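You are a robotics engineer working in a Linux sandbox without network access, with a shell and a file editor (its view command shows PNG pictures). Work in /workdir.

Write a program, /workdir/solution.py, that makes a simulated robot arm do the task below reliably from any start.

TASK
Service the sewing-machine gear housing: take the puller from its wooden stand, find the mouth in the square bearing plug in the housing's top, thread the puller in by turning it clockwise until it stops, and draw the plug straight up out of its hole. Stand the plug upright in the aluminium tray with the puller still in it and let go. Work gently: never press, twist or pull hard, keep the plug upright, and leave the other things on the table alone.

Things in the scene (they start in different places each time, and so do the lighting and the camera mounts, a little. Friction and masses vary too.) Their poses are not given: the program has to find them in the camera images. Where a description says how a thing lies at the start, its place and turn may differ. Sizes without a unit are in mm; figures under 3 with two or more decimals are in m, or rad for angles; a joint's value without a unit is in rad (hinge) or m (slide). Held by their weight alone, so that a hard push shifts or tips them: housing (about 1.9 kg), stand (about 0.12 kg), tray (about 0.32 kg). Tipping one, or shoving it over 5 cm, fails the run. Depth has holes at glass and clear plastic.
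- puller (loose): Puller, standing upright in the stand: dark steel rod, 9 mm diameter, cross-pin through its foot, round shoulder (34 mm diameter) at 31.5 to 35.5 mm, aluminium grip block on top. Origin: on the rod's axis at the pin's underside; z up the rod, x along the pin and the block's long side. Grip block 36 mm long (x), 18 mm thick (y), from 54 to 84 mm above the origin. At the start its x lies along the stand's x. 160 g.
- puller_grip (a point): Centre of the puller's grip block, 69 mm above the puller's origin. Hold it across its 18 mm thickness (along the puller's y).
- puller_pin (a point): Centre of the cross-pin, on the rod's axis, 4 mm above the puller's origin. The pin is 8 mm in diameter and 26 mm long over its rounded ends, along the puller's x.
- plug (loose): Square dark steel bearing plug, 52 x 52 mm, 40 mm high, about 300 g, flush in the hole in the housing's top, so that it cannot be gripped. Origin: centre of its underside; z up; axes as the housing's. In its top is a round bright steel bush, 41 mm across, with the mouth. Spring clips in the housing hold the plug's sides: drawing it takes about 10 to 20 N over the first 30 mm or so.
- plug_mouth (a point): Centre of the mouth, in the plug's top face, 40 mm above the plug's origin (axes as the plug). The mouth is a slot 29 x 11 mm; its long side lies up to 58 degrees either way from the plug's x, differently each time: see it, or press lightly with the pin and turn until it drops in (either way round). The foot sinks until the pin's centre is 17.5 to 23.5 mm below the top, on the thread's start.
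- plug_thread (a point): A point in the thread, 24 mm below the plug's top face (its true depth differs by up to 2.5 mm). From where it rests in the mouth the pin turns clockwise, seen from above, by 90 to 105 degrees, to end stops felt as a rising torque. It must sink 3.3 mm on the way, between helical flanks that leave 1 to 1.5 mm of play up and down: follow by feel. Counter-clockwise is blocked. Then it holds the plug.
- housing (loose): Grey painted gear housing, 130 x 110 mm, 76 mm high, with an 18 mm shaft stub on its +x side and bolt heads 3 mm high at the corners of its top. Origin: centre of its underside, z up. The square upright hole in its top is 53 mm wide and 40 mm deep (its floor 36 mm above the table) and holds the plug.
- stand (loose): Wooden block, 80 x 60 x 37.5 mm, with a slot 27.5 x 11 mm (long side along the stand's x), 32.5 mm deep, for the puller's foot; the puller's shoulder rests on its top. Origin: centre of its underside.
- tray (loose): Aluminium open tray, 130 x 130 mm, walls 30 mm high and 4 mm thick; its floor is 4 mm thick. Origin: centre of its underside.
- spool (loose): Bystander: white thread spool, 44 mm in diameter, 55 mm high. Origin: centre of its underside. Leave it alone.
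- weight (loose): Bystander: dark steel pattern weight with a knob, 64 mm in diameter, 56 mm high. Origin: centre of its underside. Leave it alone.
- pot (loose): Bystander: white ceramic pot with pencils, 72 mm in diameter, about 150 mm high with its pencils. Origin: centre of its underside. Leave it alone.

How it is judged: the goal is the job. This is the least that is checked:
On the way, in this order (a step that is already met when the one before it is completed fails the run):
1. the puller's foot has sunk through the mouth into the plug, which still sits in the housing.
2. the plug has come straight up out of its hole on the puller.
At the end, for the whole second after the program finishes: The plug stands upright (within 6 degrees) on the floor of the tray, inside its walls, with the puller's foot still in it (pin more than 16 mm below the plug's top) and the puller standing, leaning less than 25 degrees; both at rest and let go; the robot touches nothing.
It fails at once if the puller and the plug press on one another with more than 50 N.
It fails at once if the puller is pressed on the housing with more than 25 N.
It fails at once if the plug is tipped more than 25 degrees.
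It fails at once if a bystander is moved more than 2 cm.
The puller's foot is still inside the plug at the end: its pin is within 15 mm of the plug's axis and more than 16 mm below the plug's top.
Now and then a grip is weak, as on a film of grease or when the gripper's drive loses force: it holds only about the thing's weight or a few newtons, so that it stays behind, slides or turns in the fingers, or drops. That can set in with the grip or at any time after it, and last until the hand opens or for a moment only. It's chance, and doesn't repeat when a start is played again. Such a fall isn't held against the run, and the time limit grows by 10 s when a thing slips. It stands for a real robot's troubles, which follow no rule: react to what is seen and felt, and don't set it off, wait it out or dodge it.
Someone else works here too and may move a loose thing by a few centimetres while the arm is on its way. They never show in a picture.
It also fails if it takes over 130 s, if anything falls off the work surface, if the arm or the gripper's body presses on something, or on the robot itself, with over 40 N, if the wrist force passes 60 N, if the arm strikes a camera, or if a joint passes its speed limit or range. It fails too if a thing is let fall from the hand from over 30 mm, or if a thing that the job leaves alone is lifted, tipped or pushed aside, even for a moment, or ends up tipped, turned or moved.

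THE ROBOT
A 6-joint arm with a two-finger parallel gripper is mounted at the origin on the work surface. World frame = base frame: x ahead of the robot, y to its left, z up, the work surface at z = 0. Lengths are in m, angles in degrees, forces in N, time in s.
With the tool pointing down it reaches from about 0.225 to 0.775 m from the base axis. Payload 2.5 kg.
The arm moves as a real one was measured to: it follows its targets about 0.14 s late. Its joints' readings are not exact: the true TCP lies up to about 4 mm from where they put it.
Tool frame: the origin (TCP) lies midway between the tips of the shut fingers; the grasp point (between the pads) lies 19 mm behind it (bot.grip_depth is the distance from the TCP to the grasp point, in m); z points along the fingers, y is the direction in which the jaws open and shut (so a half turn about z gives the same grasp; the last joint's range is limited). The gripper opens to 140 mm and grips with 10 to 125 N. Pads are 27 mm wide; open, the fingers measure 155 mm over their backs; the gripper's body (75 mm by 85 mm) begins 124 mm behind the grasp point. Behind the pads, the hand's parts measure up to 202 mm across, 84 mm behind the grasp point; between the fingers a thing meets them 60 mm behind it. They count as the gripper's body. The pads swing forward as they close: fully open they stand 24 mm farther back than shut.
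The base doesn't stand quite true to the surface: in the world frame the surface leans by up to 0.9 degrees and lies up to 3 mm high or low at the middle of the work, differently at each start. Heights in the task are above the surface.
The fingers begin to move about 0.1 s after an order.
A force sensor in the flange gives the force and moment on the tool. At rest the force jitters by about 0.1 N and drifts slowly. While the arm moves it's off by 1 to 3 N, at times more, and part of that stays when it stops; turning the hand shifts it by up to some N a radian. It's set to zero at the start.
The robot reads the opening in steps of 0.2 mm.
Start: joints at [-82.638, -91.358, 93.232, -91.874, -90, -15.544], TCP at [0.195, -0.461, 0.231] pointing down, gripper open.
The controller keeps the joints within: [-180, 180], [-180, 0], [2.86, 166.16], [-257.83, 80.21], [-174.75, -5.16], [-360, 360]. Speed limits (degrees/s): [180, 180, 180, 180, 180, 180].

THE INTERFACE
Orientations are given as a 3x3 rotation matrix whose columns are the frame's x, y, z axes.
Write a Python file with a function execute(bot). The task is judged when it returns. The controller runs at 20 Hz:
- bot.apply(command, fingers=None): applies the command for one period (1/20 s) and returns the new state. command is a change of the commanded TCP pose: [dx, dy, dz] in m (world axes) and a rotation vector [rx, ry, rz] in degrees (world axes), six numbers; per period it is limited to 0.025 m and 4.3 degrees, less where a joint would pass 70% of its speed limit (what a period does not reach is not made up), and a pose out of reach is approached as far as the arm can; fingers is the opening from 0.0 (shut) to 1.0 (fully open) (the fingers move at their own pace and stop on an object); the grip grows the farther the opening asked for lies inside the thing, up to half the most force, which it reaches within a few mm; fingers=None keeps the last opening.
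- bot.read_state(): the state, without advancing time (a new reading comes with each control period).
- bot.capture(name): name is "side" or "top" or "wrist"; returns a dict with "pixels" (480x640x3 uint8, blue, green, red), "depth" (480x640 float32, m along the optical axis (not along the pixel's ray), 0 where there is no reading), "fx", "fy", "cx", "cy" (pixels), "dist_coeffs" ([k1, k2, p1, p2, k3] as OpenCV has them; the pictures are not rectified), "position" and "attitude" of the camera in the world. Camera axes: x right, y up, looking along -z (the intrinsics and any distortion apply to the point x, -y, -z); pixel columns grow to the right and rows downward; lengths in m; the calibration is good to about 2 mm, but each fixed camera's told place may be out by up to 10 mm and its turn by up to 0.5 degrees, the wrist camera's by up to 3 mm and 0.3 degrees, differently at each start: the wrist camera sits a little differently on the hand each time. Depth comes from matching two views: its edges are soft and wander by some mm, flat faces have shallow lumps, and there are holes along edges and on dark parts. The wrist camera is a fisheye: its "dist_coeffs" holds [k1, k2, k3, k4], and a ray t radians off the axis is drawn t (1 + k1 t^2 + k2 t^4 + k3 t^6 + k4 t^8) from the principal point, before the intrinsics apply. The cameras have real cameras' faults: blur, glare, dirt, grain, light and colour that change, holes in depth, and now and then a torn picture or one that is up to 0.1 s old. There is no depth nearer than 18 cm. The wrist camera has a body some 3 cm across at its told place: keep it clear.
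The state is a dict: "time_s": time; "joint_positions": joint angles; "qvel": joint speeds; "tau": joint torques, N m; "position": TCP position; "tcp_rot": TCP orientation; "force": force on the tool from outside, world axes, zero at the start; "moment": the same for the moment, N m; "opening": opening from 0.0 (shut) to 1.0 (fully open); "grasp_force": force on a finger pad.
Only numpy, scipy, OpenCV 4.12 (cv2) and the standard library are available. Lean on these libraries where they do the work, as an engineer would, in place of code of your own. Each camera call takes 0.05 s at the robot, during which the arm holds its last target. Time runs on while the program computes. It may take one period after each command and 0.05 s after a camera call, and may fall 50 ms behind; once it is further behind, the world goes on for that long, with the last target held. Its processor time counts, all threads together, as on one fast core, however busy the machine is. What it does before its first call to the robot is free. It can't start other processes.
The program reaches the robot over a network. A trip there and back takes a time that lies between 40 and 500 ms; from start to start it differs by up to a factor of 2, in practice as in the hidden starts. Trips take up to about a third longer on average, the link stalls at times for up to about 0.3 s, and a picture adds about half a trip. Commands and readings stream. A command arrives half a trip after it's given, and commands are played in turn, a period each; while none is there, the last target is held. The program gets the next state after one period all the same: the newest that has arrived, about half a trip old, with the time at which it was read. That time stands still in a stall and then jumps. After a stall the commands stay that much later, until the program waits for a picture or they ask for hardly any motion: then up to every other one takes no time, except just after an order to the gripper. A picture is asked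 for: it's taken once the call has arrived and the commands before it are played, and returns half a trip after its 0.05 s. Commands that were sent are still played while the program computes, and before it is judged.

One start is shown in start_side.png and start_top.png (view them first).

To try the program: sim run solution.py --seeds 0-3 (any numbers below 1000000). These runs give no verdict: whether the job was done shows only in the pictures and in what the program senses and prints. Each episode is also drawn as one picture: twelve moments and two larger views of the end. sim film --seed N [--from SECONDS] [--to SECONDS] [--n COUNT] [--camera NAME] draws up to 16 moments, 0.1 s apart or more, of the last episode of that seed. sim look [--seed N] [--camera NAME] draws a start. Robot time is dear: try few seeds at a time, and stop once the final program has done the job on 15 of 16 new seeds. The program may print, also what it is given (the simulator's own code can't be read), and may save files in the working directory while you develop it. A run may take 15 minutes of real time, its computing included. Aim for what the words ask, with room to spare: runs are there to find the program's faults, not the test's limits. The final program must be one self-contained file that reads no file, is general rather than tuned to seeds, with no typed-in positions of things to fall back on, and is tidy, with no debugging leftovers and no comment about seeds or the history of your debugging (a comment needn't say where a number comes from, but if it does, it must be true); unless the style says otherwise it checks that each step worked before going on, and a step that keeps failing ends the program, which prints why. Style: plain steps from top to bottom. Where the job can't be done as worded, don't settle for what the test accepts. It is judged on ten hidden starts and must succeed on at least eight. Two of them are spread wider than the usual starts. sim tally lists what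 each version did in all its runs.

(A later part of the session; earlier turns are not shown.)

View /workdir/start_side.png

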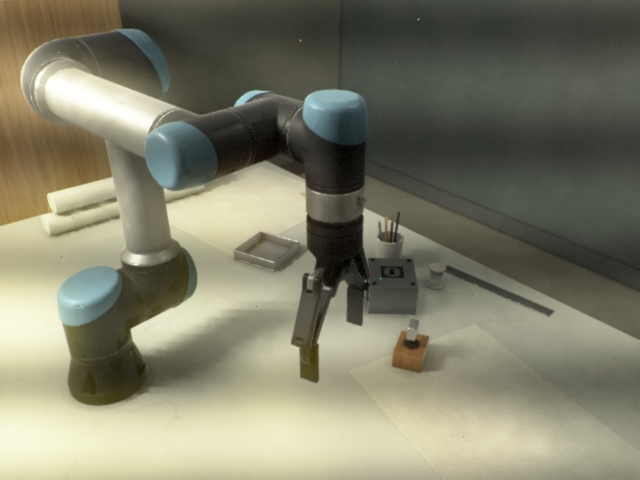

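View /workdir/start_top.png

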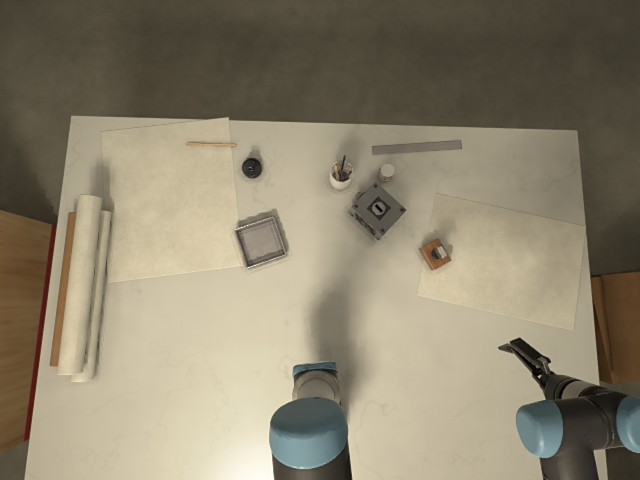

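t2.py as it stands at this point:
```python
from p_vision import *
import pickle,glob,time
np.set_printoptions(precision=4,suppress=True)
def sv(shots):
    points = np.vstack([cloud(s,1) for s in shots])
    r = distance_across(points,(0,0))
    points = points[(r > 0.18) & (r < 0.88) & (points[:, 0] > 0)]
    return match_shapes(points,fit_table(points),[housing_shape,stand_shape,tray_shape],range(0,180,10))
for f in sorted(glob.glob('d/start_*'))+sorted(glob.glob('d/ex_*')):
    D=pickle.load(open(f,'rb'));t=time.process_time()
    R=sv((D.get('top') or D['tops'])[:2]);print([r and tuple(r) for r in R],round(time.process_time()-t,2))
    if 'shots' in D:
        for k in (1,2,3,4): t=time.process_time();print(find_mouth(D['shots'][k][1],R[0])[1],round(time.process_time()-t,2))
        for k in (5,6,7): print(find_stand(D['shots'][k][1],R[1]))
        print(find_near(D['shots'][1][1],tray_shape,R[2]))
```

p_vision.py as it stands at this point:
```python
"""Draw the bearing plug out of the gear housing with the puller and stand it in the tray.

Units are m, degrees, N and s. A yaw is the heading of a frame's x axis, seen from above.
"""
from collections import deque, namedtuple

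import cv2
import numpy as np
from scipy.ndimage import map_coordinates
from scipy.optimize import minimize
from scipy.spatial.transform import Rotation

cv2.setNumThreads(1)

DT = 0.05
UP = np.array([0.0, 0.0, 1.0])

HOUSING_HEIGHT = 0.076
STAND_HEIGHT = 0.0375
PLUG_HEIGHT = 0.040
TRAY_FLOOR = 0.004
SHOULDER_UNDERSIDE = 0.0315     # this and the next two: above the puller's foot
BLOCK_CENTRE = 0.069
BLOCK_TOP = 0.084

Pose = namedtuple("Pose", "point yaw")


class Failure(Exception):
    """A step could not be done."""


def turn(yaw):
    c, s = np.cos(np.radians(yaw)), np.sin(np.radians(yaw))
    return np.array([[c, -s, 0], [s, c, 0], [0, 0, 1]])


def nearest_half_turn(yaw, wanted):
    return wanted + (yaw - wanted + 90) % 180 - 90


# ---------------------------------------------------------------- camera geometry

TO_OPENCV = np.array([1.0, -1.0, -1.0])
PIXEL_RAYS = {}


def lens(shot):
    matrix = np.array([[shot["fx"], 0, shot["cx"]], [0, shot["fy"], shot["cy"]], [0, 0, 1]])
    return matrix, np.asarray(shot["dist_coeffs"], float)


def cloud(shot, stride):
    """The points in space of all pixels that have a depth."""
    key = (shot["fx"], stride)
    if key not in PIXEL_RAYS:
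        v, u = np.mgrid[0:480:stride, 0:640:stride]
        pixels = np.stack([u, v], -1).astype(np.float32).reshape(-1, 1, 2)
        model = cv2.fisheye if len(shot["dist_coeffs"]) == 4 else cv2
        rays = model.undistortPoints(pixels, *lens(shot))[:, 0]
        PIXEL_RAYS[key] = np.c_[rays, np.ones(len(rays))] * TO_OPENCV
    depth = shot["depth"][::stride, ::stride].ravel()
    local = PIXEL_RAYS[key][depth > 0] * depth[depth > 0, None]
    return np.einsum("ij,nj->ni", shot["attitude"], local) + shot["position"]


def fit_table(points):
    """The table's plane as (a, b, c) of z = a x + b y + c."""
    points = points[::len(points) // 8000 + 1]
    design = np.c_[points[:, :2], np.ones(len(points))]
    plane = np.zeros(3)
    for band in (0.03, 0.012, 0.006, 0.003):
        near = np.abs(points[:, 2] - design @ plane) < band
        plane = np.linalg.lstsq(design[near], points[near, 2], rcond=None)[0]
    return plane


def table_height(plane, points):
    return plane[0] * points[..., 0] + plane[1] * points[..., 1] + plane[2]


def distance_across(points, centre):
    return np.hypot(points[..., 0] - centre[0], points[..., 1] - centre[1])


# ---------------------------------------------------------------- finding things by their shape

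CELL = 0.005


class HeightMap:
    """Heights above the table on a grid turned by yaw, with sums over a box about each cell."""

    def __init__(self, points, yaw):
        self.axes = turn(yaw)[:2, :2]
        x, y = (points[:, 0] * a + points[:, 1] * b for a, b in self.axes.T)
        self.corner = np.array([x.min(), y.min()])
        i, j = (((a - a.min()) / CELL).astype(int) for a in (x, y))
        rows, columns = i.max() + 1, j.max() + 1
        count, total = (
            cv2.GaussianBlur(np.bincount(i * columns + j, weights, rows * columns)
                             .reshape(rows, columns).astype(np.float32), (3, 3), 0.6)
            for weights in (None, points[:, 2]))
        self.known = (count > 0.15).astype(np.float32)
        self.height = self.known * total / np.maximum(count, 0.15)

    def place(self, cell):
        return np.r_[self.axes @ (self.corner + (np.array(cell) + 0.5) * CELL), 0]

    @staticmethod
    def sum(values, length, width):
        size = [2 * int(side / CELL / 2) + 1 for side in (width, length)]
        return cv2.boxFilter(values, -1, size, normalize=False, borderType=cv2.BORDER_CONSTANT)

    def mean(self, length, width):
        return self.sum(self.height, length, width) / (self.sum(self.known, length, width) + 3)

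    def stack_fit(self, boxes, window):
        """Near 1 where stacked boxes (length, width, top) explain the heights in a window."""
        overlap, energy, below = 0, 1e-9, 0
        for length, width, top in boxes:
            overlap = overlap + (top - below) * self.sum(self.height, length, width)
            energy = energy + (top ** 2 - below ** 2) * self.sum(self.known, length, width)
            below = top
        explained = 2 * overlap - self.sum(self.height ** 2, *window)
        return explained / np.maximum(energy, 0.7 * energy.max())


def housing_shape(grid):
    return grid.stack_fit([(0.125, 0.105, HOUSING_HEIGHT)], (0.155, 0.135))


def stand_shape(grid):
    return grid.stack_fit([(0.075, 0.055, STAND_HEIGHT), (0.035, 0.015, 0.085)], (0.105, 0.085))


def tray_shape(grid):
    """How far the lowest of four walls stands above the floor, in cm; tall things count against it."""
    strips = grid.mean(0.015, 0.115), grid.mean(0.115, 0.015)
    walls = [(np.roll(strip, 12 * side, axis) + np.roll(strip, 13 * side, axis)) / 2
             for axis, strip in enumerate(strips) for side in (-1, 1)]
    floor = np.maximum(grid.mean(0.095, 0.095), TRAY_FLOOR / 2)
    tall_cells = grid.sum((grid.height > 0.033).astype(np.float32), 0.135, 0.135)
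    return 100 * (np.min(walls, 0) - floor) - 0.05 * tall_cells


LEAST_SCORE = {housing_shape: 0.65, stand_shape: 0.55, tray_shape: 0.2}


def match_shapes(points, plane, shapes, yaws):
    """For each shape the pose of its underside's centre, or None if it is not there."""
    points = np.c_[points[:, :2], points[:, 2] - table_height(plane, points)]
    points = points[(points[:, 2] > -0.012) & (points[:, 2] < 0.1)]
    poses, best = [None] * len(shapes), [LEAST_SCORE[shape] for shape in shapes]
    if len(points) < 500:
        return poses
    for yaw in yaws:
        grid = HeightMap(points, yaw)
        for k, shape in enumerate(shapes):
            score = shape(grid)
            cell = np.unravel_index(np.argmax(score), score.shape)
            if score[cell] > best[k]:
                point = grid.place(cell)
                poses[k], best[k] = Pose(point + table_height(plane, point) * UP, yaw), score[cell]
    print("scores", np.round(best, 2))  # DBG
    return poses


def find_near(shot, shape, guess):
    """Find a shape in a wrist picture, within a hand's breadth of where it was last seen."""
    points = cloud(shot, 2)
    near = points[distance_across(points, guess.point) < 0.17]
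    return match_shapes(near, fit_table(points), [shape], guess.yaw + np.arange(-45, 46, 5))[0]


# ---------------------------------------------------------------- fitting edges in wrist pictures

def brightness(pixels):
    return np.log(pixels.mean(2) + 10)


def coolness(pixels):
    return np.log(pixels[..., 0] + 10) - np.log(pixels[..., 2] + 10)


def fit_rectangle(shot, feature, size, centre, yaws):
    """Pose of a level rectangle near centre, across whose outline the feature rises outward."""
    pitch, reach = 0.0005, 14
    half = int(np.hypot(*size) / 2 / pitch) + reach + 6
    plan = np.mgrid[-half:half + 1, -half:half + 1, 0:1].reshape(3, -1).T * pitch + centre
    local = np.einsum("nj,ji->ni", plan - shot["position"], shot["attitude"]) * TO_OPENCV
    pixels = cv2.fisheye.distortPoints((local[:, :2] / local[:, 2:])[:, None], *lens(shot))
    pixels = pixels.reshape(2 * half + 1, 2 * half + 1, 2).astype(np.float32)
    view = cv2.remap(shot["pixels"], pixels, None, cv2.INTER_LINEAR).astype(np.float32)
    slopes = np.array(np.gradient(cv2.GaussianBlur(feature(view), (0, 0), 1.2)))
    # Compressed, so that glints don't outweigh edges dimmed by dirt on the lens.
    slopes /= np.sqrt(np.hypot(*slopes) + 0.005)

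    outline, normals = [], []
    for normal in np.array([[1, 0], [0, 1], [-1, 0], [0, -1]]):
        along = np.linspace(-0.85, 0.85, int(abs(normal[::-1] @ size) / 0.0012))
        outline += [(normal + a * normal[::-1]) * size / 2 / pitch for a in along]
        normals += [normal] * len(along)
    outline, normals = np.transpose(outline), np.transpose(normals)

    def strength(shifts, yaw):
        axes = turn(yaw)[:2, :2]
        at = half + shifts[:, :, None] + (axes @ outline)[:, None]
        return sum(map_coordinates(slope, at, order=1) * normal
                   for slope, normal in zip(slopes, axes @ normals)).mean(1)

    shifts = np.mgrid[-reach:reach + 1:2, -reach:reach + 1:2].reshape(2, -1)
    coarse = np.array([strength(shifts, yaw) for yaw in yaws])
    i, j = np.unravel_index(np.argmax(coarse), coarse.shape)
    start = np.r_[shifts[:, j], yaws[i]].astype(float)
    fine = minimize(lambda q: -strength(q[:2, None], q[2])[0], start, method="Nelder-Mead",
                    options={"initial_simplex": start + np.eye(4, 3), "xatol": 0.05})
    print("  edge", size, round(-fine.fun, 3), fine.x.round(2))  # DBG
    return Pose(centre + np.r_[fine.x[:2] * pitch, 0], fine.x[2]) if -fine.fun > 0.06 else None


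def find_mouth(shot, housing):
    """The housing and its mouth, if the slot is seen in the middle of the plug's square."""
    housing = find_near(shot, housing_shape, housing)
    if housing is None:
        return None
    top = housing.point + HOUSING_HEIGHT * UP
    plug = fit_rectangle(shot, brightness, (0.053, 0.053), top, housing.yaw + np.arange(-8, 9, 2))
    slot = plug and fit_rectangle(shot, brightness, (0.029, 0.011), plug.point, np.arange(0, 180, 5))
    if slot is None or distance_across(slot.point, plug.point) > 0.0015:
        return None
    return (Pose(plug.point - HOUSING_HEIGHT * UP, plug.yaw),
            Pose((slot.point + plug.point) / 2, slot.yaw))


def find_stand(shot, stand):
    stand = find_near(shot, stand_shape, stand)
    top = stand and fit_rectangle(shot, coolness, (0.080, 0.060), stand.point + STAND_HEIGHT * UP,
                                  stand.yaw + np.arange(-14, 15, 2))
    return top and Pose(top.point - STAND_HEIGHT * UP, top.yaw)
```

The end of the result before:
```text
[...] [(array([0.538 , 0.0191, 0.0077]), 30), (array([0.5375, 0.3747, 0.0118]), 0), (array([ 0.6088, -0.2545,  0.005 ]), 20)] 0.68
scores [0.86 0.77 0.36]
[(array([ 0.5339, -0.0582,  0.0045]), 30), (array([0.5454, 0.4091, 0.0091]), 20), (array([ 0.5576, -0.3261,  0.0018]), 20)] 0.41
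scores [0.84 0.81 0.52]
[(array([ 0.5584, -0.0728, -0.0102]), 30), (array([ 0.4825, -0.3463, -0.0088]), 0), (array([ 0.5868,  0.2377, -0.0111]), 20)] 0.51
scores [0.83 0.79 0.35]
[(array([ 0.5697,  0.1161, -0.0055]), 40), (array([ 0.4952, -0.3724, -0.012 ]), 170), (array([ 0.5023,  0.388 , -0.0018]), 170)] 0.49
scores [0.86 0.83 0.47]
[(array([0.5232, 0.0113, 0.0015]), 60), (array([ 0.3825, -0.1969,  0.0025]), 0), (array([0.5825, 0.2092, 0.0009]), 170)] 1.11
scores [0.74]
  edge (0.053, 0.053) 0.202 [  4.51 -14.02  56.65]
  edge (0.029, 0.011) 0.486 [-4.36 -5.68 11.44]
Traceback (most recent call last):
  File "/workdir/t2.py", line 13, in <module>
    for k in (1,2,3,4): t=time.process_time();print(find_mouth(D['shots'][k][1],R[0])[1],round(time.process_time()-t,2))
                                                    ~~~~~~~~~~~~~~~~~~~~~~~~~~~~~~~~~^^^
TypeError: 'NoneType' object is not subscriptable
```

```bash
cd /workdir; sed -i 's/(0.125, 0.105, HOUSING_HEIGHT)\], (0.155, 0.135)/(0.132, 0.112, HOUSING_HEIGHT)], (0.155, 0.135)/; s/(0.075, 0.055, STAND_HEIGHT)/(0.082, 0.062, STAND_HEIGHT)/; s/pitch, reach = 0.0005, 14/pitch, reach = 0.0005, 20/; s/tray_shape: 0.2}/tray_shape: 0.1}/' p_vision.py
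cat >> t2.py <<'E'
    sh=(D.get('top') or D['tops'])[:2]
    points = np.vstack([cloud(s,1) for s in sh]);r = distance_across(points,(0,0))
    points = points[(r > 0.18) & (r < 0.88) & (points[:, 0] > 0)&(distance_across(points,R[1].point)>.07)&(distance_across(points,R[2].point)>.1)]
    old=dict(LEAST_SCORE);LEAST_SCORE.update({k:-9 for k in old});print('FALSE',end=' ');print([p.point for p in match_shapes(points,fit_table(points),[stand_shape,tray_shape],range(0,180,10))])
    if 'side' in D: print('SIDE',end=' ');print([p.point for p in sv(D['side'])])
    LEAST_SCORE.update(old)
E
python3 t2.py | sed 's/np.float64//;s/array//g'
```

```text
scores [0.94 0.87 0.36]
[(([0.4936, 0.0167, 0.0019]), 50), (([0.5544, 0.2265, 0.0025]), 10), (([ 0.4889, -0.263 ,  0.0021]), 170)] 0.63
FALSE scores [0.67 0.04]
[([ 0.7973, -0.0454,  0.0061]), ([ 0.8272, -0.1576,  0.0067])]
SIDE scores [0.93 0.78 2.78]
[([ 0.502 ,  0.0348, -0.01  ]), ([ 0.5613,  0.2388, -0.0096]), ([ 0.6331, -0.0108, -0.0074])]
scores [0.93 0.87 0.45]
[(([ 0.6329,  0.1015, -0.0134]), 60), (([ 0.4282, -0.3778, -0.0139]), 170), (([ 0.5981,  0.298 , -0.0115]), 170)] 0.34
FALSE scores [0.68 0.09]
[([ 0.8366, -0.0101, -0.0174]), ([ 0.8302, -0.1179, -0.0181])]
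SIDE scores [0.56 0.79 2.64]
[([ 0.1846,  0.6975, -0.0036]), ([ 0.4375, -0.3855, -0.0043]), ([ 0.5868, -0.0419, -0.0074])]
scores [0.93 0.88 0.25]
[(([0.538 , 0.0191, 0.0077]), 30), (([0.5425, 0.3747, 0.0118]), 0), (([ 0.6088, -0.2545,  0.005 ]), 20)] 0.33
FALSE scores [ 0.65 -0.05]
[([0.5299, 0.6817, 0.0151]), ([0.5524, 0.5947, 0.0142])]
SIDE scores [0.84 0.82 0.79]
[([0.5196, 0.0334, 0.0071]), ([0.5422, 0.3899, 0.0125]), ([0.6367, 0.0174, 0.0082])]
scores [0.94 0.86 0.36]
[(([ 0.5339, -0.0582,  0.0045]), 30), (([0.5501, 0.4108, 0.0091]), 20), (([ 0.5576, -0.3261,  0.0018]), 20)] 0.32
FALSE scores [ 0.64 -0.04]
[([ 0.8324, -0.0212,  0.0042]), ([ 0.3199, -0.4478,  0.0008])]
SIDE scores [0.55 0.81 1.45]
[([0.1799, 0.7007, 0.0052]), ([ 0.5425,  0.4126, -0.0011]), ([0.3575, 0.5976, 0.0026])]
scores [0.93 0.9  0.52]
[(([ 0.5609, -0.0771, -0.0102]), 30), (([ 0.4825, -0.3463, -0.0088]), 0), (([ 0.5868,  0.2377, -0.0111]), 20)] 0.3
FALSE scores [ 0.7  -0.04]
[([ 0.777 ,  0.0356, -0.0129]), ([ 0.6238,  0.4964, -0.0121])]
SIDE scores [0.66 0.8  1.18]
[([0.7376, 0.034 , 0.0002]), ([ 0.4928, -0.3341,  0.0028]), ([0.6475, 0.1068, 0.0013])]
scores [0.93 0.88 0.35]
[(([ 0.5697,  0.1161, -0.0055]), 40), (([ 0.4975, -0.3721, -0.012 ]), 0), (([ 0.5023,  0.388 , -0.0018]), 170)] 0.3
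FALSE scores [ 0.69 -0.02]
[([ 0.7574,  0.0529, -0.0066]), ([ 0.1531, -0.5998, -0.0149])]
SIDE scores [0.94 0.8  0.81]
[([0.5666, 0.127 , 0.012 ]), ([ 0.4975, -0.3642,  0.0032]), ([0.3942, 0.6596, 0.0212])]
scores [0.93 0.9  0.47]
[(([0.5232, 0.0113, 0.0015]), 60), (([ 0.3825, -0.1969,  0.0025]), 0), (([0.5825, 0.2092, 0.0009]), 170)] 0.35
scores [0.91]
  edge (0.053, 0.053) 0.365 [-1.85 -6.1  56.53]
  edge (0.029, 0.011) 0.486 [-0.42  0.34 11.38]
Pose(point=([0.5216, 0.0128, 0.0793]), yaw=(11.384137365304005)) 0.26
scores [0.89]
  edge (0.053, 0.053) 0.378 [-14.62  -2.29  56.81]
  edge (0.029, 0.011) 0.461 [-0.28  0.52 11.21]
Pose(point=([0.5221, 0.0153, 0.0792]), yaw=(11.206133217438666)) 0.25
scores [0.9]
  edge (0.053, 0.053) 0.369 [10.24  1.52 56.67]
  edge (0.029, 0.011) 0.48 [-0.12 -0.6  11.04]
Pose(point=([0.5238, 0.0127, 0.0788]), yaw=(11.040158217548878)) 0.25
scores [0.87]
  edge (0.053, 0.053) 0.379 [-0.72 -3.57 56.71]
  edge (0.029, 0.011) 0.516 [-0.3   0.28 11.54]
Pose(point=([0.5217, 0.0132, 0.0791]), yaw=(11.537134123761405)) 0.25
scores [0.89]
  edge (0.08, 0.06) 0.206 [ 0.62  0.22 -2.09]
Pose(point=([ 0.381 , -0.1937,  0.004 ]), yaw=(-2.087271359862764))
scores [0.87]
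  edge (0.08, 0.06) 0.221 [ 0.92 -8.37 -2.08]
Pose(point=([ 0.3806, -0.1932,  0.0038]), yaw=(-2.082253557788273))
scores [0.87]
  edge (0.08, 0.06) 0.186 [12.86  1.41 -2.31]
Pose(point=([ 0.3815, -0.1933,  0.0039]), yaw=(-2.306637569453679))
scores [0.75]
Pose(point=([0.5756, 0.2172, 0.002 ]), yaw=np.int64(175))
FALSE scores [0.67 0.  ]
[([ 0.788 ,  0.0079, -0.0002]), ([ 0.6575,  0.5231, -0.0004])]
scores [0.92 0.88 0.49]
[(([ 0.6312,  0.0407, -0.006 ]), 50), (([ 0.4483,  0.252 , -0.0059]), 150), (([ 0.6015, -0.2303, -0.0039]), 80)] 0.41
scores [0.91]
  edge (0.053, 0.053) 0.374 [ 0.66 -9.73 56.44]
  edge (0.029, 0.011) 0.434 [-0.03  0.11  2.09]
Pose(point=([0.6202, 0.0352, 0.0796]), yaw=(2.0882659874613134)) 0.25
scores [0.89]
  edge (0.053, 0.053) 0.37 [-11.98   0.1   56.62]
  edge (0.029, 0.011) 0.418 [-0.02  0.02  0.63]
Pose(point=([0.6168, 0.0377, 0.0793]), yaw=(0.6331593146978218)) 0.25
scores [0.9]
  edge (0.053, 0.053) 0.371 [ 6.08 -1.   56.62]
  edge (0.029, 0.011) 0.409 [-0.   -0.46  1.7 ]
Pose(point=([0.6223, 0.0384, 0.0791]), yaw=(1.6974961662073027)) 0.25
scores [0.88]
  edge (0.053, 0.053) 0.383 [  3.81 -11.15  56.47]
  edge (0.029, 0.011) 0.451 [-0.12  0.12  2.03]
Pose(point=([0.6198, 0.0355, 0.0792]), yaw=(2.02546626731136)) 0.26
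scores [0.9]
  edge (0.08, 0.06) 0.197 [  5.7   -7.14 145.88]
Pose(point=([0.4375, 0.2423, 0.0041]), yaw=(145.87520713164224))
scores [0.89]
  edge (0.08, 0.06) 0.216 [ -1.95  -1.84 145.92]
Pose(point=([0.4371, 0.2429, 0.004 ]), yaw=(145.9198367435681))
scores [0.86]
  edge (0.08, 0.06) 0.187 [ 11.96   0.9  145.69]
Pose(point=([0.4375, 0.2417, 0.0036]), yaw=(145.6882489632965))
scores [0.62]
Pose(point=([ 0.5935, -0.2321,  0.006 ]), yaw=np.int64(85))
FALSE scores [0.69 0.03]
[([ 0.7628, -0.0447, -0.0067]), ([ 0.5272,  0.5696, -0.0087])]
scores [0.93 0.89 0.43]
[(([0.567 , 0.1397, 0.0046]), 40), (([ 0.4059, -0.3599, -0.0032]), 170), (([0.486 , 0.3818, 0.0063]), 110)] 0.44
scores [0.89]
  edge (0.053, 0.053) 0.361 [ 2.7  -6.69 37.71]
  edge (0.029, 0.011) 0.438 [ 0.51  0.47 71.24]
Pose(point=([0.5652, 0.1373, 0.0818]), yaw=(71.24353709524037)) 0.25
scores [0.89]
  edge (0.053, 0.053) 0.358 [-10.06  -0.76  37.83]
  edge (0.029, 0.011) 0.453 [ 0.61  0.51 71.39]
Pose(point=([0.5655, 0.1393, 0.0816]), yaw=(71.39456333983979)) 0.25
scores [0.89]
  edge (0.053, 0.053) 0.374 [ 3.46  3.63 37.65]
  edge (0.029, 0.011) 0.45 [ 0.41  0.27 71.42]
Pose(point=([0.5669, 0.137 , 0.0813]), yaw=(71.41556073100756)) 0.25
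scores [0.88]
  edge (0.053, 0.053) 0.376 [ -4.2  -12.2   37.84]
  edge (0.029, 0.011) 0.465 [ 0.5   0.46 71.27]
Pose(point=([0.5654, 0.1376, 0.0818]), yaw=(71.26752297269104)) 0.26
scores [0.89]
  edge (0.08, 0.06) 0.181 [ -0.1    0.64 174.58]
Pose(point=([ 0.4035, -0.357 , -0.0016]), yaw=(174.57614433640464))
scores [0.87]
  edge (0.08, 0.06) 0.202 [  1.63  -8.04 174.77]
Pose(point=([ 0.4036, -0.3563, -0.0016]), yaw=(174.76781842256736))
scores [0.87]
  edge (0.08, 0.06) 0.169 [ 10.28  -1.21 174.48]
Pose(point=([ 0.4038, -0.3571, -0.0014]), yaw=(174.48401354925014))
scores [0.38]
Pose(point=([0.4781, 0.3838, 0.0077]), yaw=np.int64(145))
FALSE scores [ 0.64 -0.03]
[([0.5372, 0.6796, 0.0101]), ([0.5163, 0.2607, 0.0052])]
scores [0.94 0.88 0.43]
[(([0.4917, 0.0441, 0.0107]), 40), (([ 0.5482, -0.3459,  0.0117]), 140), (([0.6285, 0.1992, 0.0089]), 160)] 0.44
scores [0.88]
  edge (0.053, 0.053) 0.302 [-5.16 -6.48 42.74]
  edge (0.029, 0.011) 0.417 [ 0.48  0.36 62.86]
Pose(point=([0.493 , 0.041 , 0.0833]), yaw=(62.856475549643434)) 0.25
scores [0.89]
  edge (0.053, 0.053) 0.285 [-7.73 -0.4  42.75]
  edge (0.029, 0.011) 0.285 [ 0.92  0.46 62.85]
Pose(point=([0.4919, 0.0441, 0.0832]), yaw=(62.848841257559314)) 0.25
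scores [0.88]
  edge (0.053, 0.053) 0.304 [ 5.12 -0.93 42.78]
  edge (0.029, 0.011) 0.366 [ 0.77  0.29 62.25]
Pose(point=([0.4959, 0.0422, 0.083 ]), yaw=(62.247906655723874)) 0.25
scores [0.87]
  edge (0.053, 0.053) 0.324 [-5.03 -7.56 43.09]
  edge (0.029, 0.011) 0.324 [ 0.51  0.38 62.84]
Pose(point=([0.4932, 0.041 , 0.0833]), yaw=(62.8357889429457)) 0.26
scores [0.91]
  edge (0.08, 0.06) 0.202 [  1.86  -2.45 146.16]
Pose(point=([ 0.5479, -0.344 ,  0.0062]), yaw=(146.1602431229486))
scores [0.9]
  edge (0.08, 0.06) 0.214 [  2.64  -3.57 146.24]
Pose(point=([ 0.5478, -0.3436,  0.0062]), yaw=(146.24471969282422))
scores [0.87]
  edge (0.08, 0.06) 0.166 [ 10.22 -10.44 147.21]
Pose(point=([ 0.5481, -0.3448,  0.0061]), yaw=(147.21162904735263))
scores [0.55]
Pose(point=([0.6306, 0.1956, 0.0069]), yaw=np.int64(160))
FALSE scores [ 0.67 -0.05]
[([0.5348, 0.6767, 0.0078]), ([ 0.3832, -0.7258,  0.0147])]
```

```bash
cd /workdir; sed -i 's/stand_shape: 0.55/stand_shape: 0.75/; s/housing_shape: 0.65/housing_shape: 0.7/; s/tray_shape: 0.1}/tray_shape: 0.15}/; s/0.0005, 20/0.0005, 24/' p_vision.py
cat > p_arm.py <<'E'


# ---------------------------------------------------------------- the arm

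class Arm:
    """The robot with its tool pointing down, in a frame that level() turns true to the table."""

    def __init__(self, bot):
        self.bot = bot
        self.frame = np.eye(3)
        self.camera_turn = np.eye(3)        # corrections to the wrist camera's mount, tool axes
        self.camera_shift = np.zeros(3)
        self.turning_bias = np.zeros(3)     # the part of the force's error that turns with the hand
        self.zero = np.zeros(4)
        self.readings = deque(maxlen=6)
        self.read(bot.read_state())
        self.target, self.target_yaw = self.position, self.heading

    def read(self, state):
        self.time = state["time_s"]
        self.position = self.frame.T @ state["position"]
        self.axes = self.frame.T @ state["tcp_rot"]
        self.heading = np.degrees(np.arctan2(self.axes[1, 0], self.axes[0, 0]))
        self.gap = state["opening"] * 0.140
        self.squeeze = state["grasp_force"]
        force = self.frame.T @ state["force"] - turn(self.heading) @ self.turning_bias
        self.readings.append(np.r_[force, self.frame[:, 2] @ state["moment"]])
        self.force, self.torque = self.readings[-1][:3] - self.zero[:3], self.readings[-1][3] - self.zero[3]
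        self.state = state  # DBG

    @property
    def yaw(self):
        return nearest_half_turn(self.heading, self.target_yaw)

    @property
    def mean_force(self):
        return (np.mean(self.readings, 0) - self.zero)[:3]

    def step(self, shift=(0, 0, 0), spin=0.0, gap=None):
        self.target, self.target_yaw = self.target + shift, self.target_yaw + spin
        command = np.r_[self.frame @ shift, self.frame[:, 2] * spin]
        self.read(self.bot.apply(command, None if gap is None else gap / 0.140))
        dbg_step(self)  # DBG

    def wait(self, seconds):
        for _ in range(round(seconds / DT)):
            self.step()

    def move(self, point, yaw=None, speed=0.25):
        """Straight to a pose, easing in and out."""
        shift, spin = point - self.target, 0 if yaw is None else yaw - self.target_yaw
        length = np.linalg.norm(shift)
        seconds = max(length / speed, np.sqrt(5 * length), abs(spin) / 52, 0.2)
        for share in -np.diff(np.cos(np.linspace(0, np.pi, int(seconds / DT) + 2))) / 2:
            self.step(shift * share, spin * share)

    def settle(self):
        """Wait until the readings show that the arm has arrived."""
        for _ in range(30):
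            if np.linalg.norm(self.position - self.target) < 0.0008 and abs(self.yaw - self.target_yaw) < 0.3:
                break
            self.step()
        self.wait(0.1)

    def tare(self):
        self.wait(0.3)
        self.zero = np.mean(self.readings, 0)
        self.step()

    def level(self, normal):
        """Set the tool, and the frame of all later poses, square to the table."""
        lean = np.cross(UP, normal / np.linalg.norm(normal))
        for _ in range(4):
            self.bot.apply(np.r_[0, 0, 0, np.degrees(lean) / 4])
        self.frame = Rotation.from_rotvec(lean).as_matrix()
        self.target = self.frame.T @ self.target
        self.step()

    def picture(self, camera="wrist"):
        shot = dict(self.bot.capture(camera))
        self.read(self.bot.read_state())
        shot["position"], shot["attitude"] = self.frame.T @ shot["position"], self.frame.T @ shot["attitude"]
        if camera == "wrist":
            shot["position"] = shot["position"] + self.axes @ self.camera_shift
            shot["attitude"] = self.axes @ self.camera_turn @ self.axes.T @ shot["attitude"]
        dbg_shot(self, camera, shot)  # DBG
        return shot
E
cat > p_dbg.py <<'E'

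import pickle as _pk, sys as _sys, time as _time, traceback as _tb
_LOG, _SHOTS = [], []
np.set_printoptions(precision=4, suppress=True, linewidth=160)
def _tag():
    f = _sys._getframe(2); n = []
    while f and f.f_code.co_name != 'execute':
        n.append(f.f_code.co_name); f = f.f_back
    return '/'.join(n[:0:-1])
def dbg_step(a):
    _LOG.append((_tag(), np.r_[a.time, a.target, a.target_yaw, a.position, a.yaw, a.force, a.torque, a.gap, a.squeeze, a.state['moment']]))
def dbg_shot(a, cam, shot):
    _SHOTS.append((_tag(), cam, a.time, shot, a.position, a.yaw))
_execute = execute
def execute(bot):
    try:
        _execute(bot)
    except Exception:
        print(_tb.format_exc())
    finally:
        name = 'd/r_%d.pkl' % (_time.time() * 1000 % 1e9)
        print('LOG', name, 't', _LOG[-1][1][0])
        _pk.dump(dict(log=_LOG, shots=_SHOTS), open('/workdir/' + name, 'wb'))
E
cat > p_exp.py <<'E'

def survey(arm):
    points = np.vstack([cloud(arm.picture('top'),1) for _ in range(2)])
    r = distance_across(points,(0,0))
    points = points[(r > 0.18) & (r < 0.88) & (points[:, 0] > 0)]
    return match_shapes(points,fit_table(points),[housing_shape,stand_shape,tray_shape],range(0,180,10))
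def view(arm,p,yaw,z,off):
    arm.move(p+z*UP-turn(yaw)@[off,0.02,0],yaw); arm.settle(); return arm.picture()
def down_(arm,z,v,lim):
    while arm.target[2]>z and arm.force[2]<lim: arm.step(-UP*v*DT)
def probe(arm,d):
    p=arm.target.copy()
    while -arm.force@d<3 and (arm.target-p)@d<0.004: arm.step(d*0.0015*DT)
    arm.wait(0.8); q=arm.target.copy(); arm.move(p); arm.wait(0.5); return q
def turn_(arm):
    y0=arm.target_yaw; arm.zero[3]+=arm.torque
    while y0-arm.target_yaw<118 and arm.torque<0.22 and np.linalg.norm(arm.force)<20:
        w=(12 if y0-arm.target_yaw<86 else 3)*DT
        f=arm.force-np.clip(arm.force,-1.5,1.5)
        arm.step(f*0.00005*DT-UP*w*0.0033/97,-w)
    arm.wait(1); print('turned',y0-arm.target_yaw)
    arm.move(arm.target,arm.target_yaw+3); arm.wait(1)
def pull(arm):
    z=arm.target[2]
    while arm.target[2]<z+0.05 and np.linalg.norm(arm.force)<33:
        f=(arm.force-np.clip(arm.force,-1.5,1.5))*[1,1,0]
        arm.step(f*0.00005*DT+UP*DT*(0.0015 if arm.target[2]<z+0.005 else 0.008))
def execute(bot):
    arm=Arm(bot)
    housing,stand,tray=survey(arm)
    V=[]
    for yaw in (-90,90):
        s=view(arm,housing.point,yaw,0.18,0.06); arm.wait(0.3); V.append((s,arm.axes,arm.mean_force))
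    N=[np.r_[-fit_table(cloud(s,2))[:2],1] for s,_,_ in V]
    normal=np.mean(N,0); A=V[1][1]
    arm.camera_turn=Rotation.from_rotvec(A.T@np.cross(N[1],normal)).as_matrix()
    M=[find_mouth(dict(s,attitude=a@arm.camera_turn@a.T@s['attitude']),housing) for s,a,_ in V]
    arm.camera_shift=A.T@((M[0][1].point-M[1][1].point)/2*[1,1,0])
    arm.turning_bias=turn(-90)@((V[1][2]-V[0][2])/2*[1,1,0])
    print(normal,arm.camera_shift,arm.turning_bias)
    arm.level(normal); housing=M[1][0]
    yaw=nearest_half_turn(stand.yaw,0)
    stand=find_stand(view(arm,stand.point,yaw,0.17,0.07),stand); print(stand)
    yaw=nearest_half_turn(stand.yaw,0)
    arm.step(gap=0.07)
    arm.move(stand.point+0.105*UP,yaw); arm.settle(); print(find_stand(arm.picture(),stand))
    arm.step(gap=0.04)
    arm.move(stand.point+(0.075-bot.grip_depth)*UP,speed=0.05); arm.settle(); arm.tare(); arm.picture()
    for g in np.linspace(0.03,0.005,20): arm.step(gap=g)
    arm.step(gap=0); arm.wait(1); arm.picture(); print(arm.gap,arm.squeeze,arm.force)
    arm.move(arm.target+0.045*UP,speed=0.03); arm.move(arm.target+0.11*UP); arm.settle(); arm.wait(.3); arm.picture(); print(arm.mean_force)
    yaw=nearest_half_turn(M[1][1].yaw,45)
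    L=BLOCK_CENTRE-bot.grip_depth
    arm.move(housing.point+0.21*UP-turn(yaw)@[.05,.02,0],yaw)
    housing,mouth=find_mouth(view(arm,housing.point,yaw,0.076+L+0.025,0.07),housing); print(mouth)
    yaw=nearest_half_turn(mouth.yaw,yaw)
    arm.move(mouth.point+(L+0.012)*UP,yaw); arm.settle(); arm.picture()
    arm.move(mouth.point+(L+0.003)*UP,yaw); arm.settle(); arm.tare()
    z=mouth.point[2]+L
    down_(arm,z-0.005,0.003,4);down_(arm,z-0.019,0.008,4);down_(arm,z-0.031,0.0015,3); arm.wait(1)
    print('depth',z-arm.position[2],arm.force)
    if z-arm.position[2]<0.02: return
    while arm.force[2]>1: arm.step(UP*0.0005*DT)
    arm.move(arm.target+0.0003*UP); arm.picture()
    for d in turn(yaw).T[:2]:
        a,b=probe(arm,d),probe(arm,-d); print('probe',(a-arm.target)@d,(b-arm.target)@d)
    turn_(arm); arm.picture(); pull(arm); arm.wait(1); arm.picture(); print(arm.force)
    if arm.force[2]<-8: return
    arm.move(arm.target+0.04*UP)
    yaw=arm.target_yaw
    tray=find_near(view(arm,tray.point,yaw,0.19,0.11),tray_shape,tray); print(tray)
    arm.move(tray.point+0.19*UP);arm.move(tray.point+0.11*UP); arm.settle(); arm.picture()
    arm.move(tray.point+0.075*UP); arm.settle(); arm.tare()
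    down_(arm,tray.point[2]+0.055,0.003,5); arm.wait(1); arm.step(gap=0.05); arm.wait(1.2); arm.move(arm.target+0.07*UP); arm.settle(); arm.picture()
    view(arm,tray.point,yaw,0.15,0.07)
E
cat p_vision.py p_arm.py p_exp.py p_dbg.py > ex.py; time sim run ex.py --seeds 7-8
cat > plot.py <<'E'
import pickle,sys,numpy as np,cv2
D=pickle.load(open(sys.argv[1],'rb'));L=np.array([r for _,r in D['log']]);tags=[t.split('/') for t,_ in D['log']]
t0=float(sys.argv[2]) if len(sys.argv)>2 else 0;t1=float(sys.argv[3]) if len(sys.argv)>3 else L[-1,0]
m=(L[:,0]>=t0)&(L[:,0]<=t1);tags=[[x for x in t if x not in('move','wait','settle','tare','feel')][-1:] for t,k in zip(tags,m) if k];L=L[m]
P=[('z tgt/meas mm',L[:,[3,7]]*1e3),('tgt-meas xyz mm',np.clip((L[:,1:4]-L[:,5:8])*1e3,-3,3)),('yaw',L[:,[4,8]]),('force xyz',L[:,9:12]),('torque',L[:,12:13]),('gap mm',np.clip(L[:,13:14]*1e3,12,24)),('squeeze',L[:,14:15])]
W=1800;out=[];X=((L[:,0]-t0)/(t1-t0)*(W-70)+60)
for n,Y in P:
    H=330 if n[0]=='f' else 150
    im=np.full((H,W,3),255,np.uint8);lo,hi=Y.min(),Y.max()+1e-6
    f=lambda y:(H-10-(y-lo)/(hi-lo)*(H-25))
    for y in np.linspace(lo,hi,9 if H>200 else 5):cv2.line(im,(60,int(f(y))),(W,int(f(y))),(225,)*3);cv2.putText(im,'%.2f'%y,(0,int(f(y))+4),0,.4,(0,0,0))
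    for t in np.arange(np.ceil(t0),t1,max(1,int((t1-t0)/25))):x=int((t-t0)/(t1-t0)*(W-70)+60);cv2.line(im,(x,0),(x,H),(225,)*3);cv2.putText(im,'%d'%t,(x,H-1),0,.35,(0,0,0))
    for k in range(Y.shape[1]):cv2.polylines(im,[np.c_[X,f(Y[:,k])].astype(np.int32)],False,[(0,0,220),(0,150,0),(220,0,0)][k],1,cv2.LINE_AA)
    cv2.putText(im,n,(70,12),0,.5,(0,0,0));out.append(im)
j=0
for i in range(1,len(L)):
    if tags[i]!=tags[i-1] and tags[i]:j+=1;cv2.putText(out[0],'|'+tags[i][0],(int(X[i]),30+j%5*14),0,.4,(120,0,120))
cv2.imwrite(sys.argv[4] if len(sys.argv)>4 else 'p.png',np.vstack(out))
E
cat > shots.py <<'E'
import pickle,sys,numpy as np,cv2
D=pickle.load(open(sys.argv[1],'rb'));t0=float(sys.argv[2]) if len(sys.argv)>2 else 0;t1=float(sys.argv[3]) if len(sys.argv)>3 else 999
I=[]
for i,(tag,cam,t,s,p,y) in enumerate(D['shots']):
    if t0<=t<=t1:
        a=s['pixels'].copy();cv2.putText(a,'%d %s %.1f'%(i,tag[-40:],t),(5,20),0,.6,(0,255,255),2);d=s['depth']
        im=cv2.applyColorMap(np.clip((d-.17)/.27*255 if cam=='wrist' else (d-1.05)/.25*255,0,255).astype(np.uint8),cv2.COLORMAP_TURBO);im[d==0]=0;I+=[a,im]
while len(I)%4:I.append(I[0]*0)
cv2.imwrite('s.png',cv2.resize(np.vstack([np.hstack(I[k:k+4]) for k in range(0,len(I),4)]),None,fx=.7,fy=.7,interpolation=cv2.INTER_AREA))
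E
```

```text
seed 7: ran (98.95 s, 0.8 s of it while the program computed)
  peaks (forces smoothed over 0.04 s; joint_speed as a share of its limit): {'wrist_N': 17.4, 'joint_speed': 0.47}
  printed:
    scores [0.93 0.89 0.47]
    scores [0.88]
      edge (0.053, 0.053) 0.361 [-4.42 -0.69 37.68]
      edge (0.029, 0.011) 0.459 [ 0.55  0.47 71.16]
    scores [0.87]
      edge (0.053, 0.053) 0.366 [ 7.94 -2.48 37.73]
      edge (0.029, 0.011) 0.458 [ 0.7   0.43 71.15]
    [-0.0125 -0.0128  1.    ] [-0.0001  0.0003  0.    ] [0.4516 1.8915 0.    ]
    scores [0.9]
      edge (0.08, 0.06) 0.188 [ -2.29  -5.4  174.6 ]
    Pose(point=array([ 0.4051, -0.3559, -0.0022]), yaw=np.float64(174.60476752543659))
    scores [0.86]
      edge (0.08, 0.06) 0.18 [  7.58   3.71 174.69]
    Pose(point=array([ 0.4057, -0.3566, -0.0023]), yaw=np.float64(174.68634249613652))
    0.015895 60.860034227371216 [-1.5092  3.0586  4.8958]
    [-0.2461 -0.0281 -1.8647]
    scores [0.9]
      edge (0.053, 0.053) 0.361 [ 9.48  0.15 37.76]
      edge (0.029, 0.011) 0.472 [ 0.66  0.45 71.23]
    Pose(point=array([0.5671, 0.1391, 0.0723]), yaw=np.float64(71.22815074444313))
    depth 0.023690742472345122 [-1.1213 -0.3444  6.7171]
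    probe 0.004050000000000234 -0.004050000000000198
    probe 0.0019499999999992063 -0.0026999999999988886
    turned 104.39999999999988
    [ 0.5978  0.9635 -3.5444]
    scores [0.73]
    Pose(point=array([ 0.4884,  0.3821, -0.0023]), yaw=np.int64(115))
    LOG d/r_219412629.pkl t 97.1083
seed 8: ran (99.72 s, 1.01 s of it while the program computed)
  peaks (forces smoothed over 0.04 s; joint_speed as a share of its limit): {'wrist_N': 14.83, 'joint_speed': 0.47}; upsets: ['tray was moved 16 mm at 86.9 s']
  printed:
    scores [0.94 0.9  0.43]
    scores [0.89]
      edge (0.053, 0.053) 0.368 [-13.02  -3.8   56.89]
      edge (0.029, 0.011) 0.472 [-0.32  0.47 11.09]
    scores [0.9]
      edge (0.053, 0.053) 0.365 [ 5.14  3.24 56.69]
      edge (0.029, 0.011) 0.478 [-0.11 -0.55 10.99]
    [-0.0002  0.0024  1.    ] [0.0009 0.0005 0.    ] [ 2.8632 -3.7444  0.    ]
    scores [0.91]
      edge (0.08, 0.06) 0.21 [ 1.52 -7.09 -1.99]
    Pose(point=array([ 0.3823, -0.1928,  0.0034]), yaw=np.float64(-1.988955400133241))
    scores [0.86]
      edge (0.08, 0.06) 0.201 [ 8.26  3.51 -2.03]
    Pose(point=array([ 0.3829, -0.1931,  0.0032]), yaw=np.float64(-2.031659176063275))
    0.015895 60.76891243457794 [-1.5639  2.4135  5.6265]
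    [ 0.0892 -0.4386 -2.6709]
    scores [0.89]
      edge (0.053, 0.053) 0.343 [ 3.46 -6.88 57.  ]
      edge (0.029, 0.011) 0.494 [-0.9   0.01 11.19]
    Pose(point=array([0.5231, 0.0136, 0.0792]), yaw=np.float64(11.19017725313503))
    depth 0.026389470385943387 [-1.5868  0.2819  7.4814]
    probe 0.004049999999997905 -0.004049999999997905
    probe 0.0029249999999998695 -0.00232499999999997
    turned 102.60000000000062
    [ 0.686   0.3395 -3.472 ]
    scores [0.67]
    Pose(point=array([0.5801, 0.2115, 0.0034]), yaw=np.int64(165))
    LOG d/r_219429611.pkl t 97.875
seed 7 drawn, picture: /workdir/pics/film_12_7.png
seed 8 drawn, picture: /workdir/pics/film_12_8.png
2 run

real	5m5.897s
user	0m0.060s
sys	0m0.018s
```

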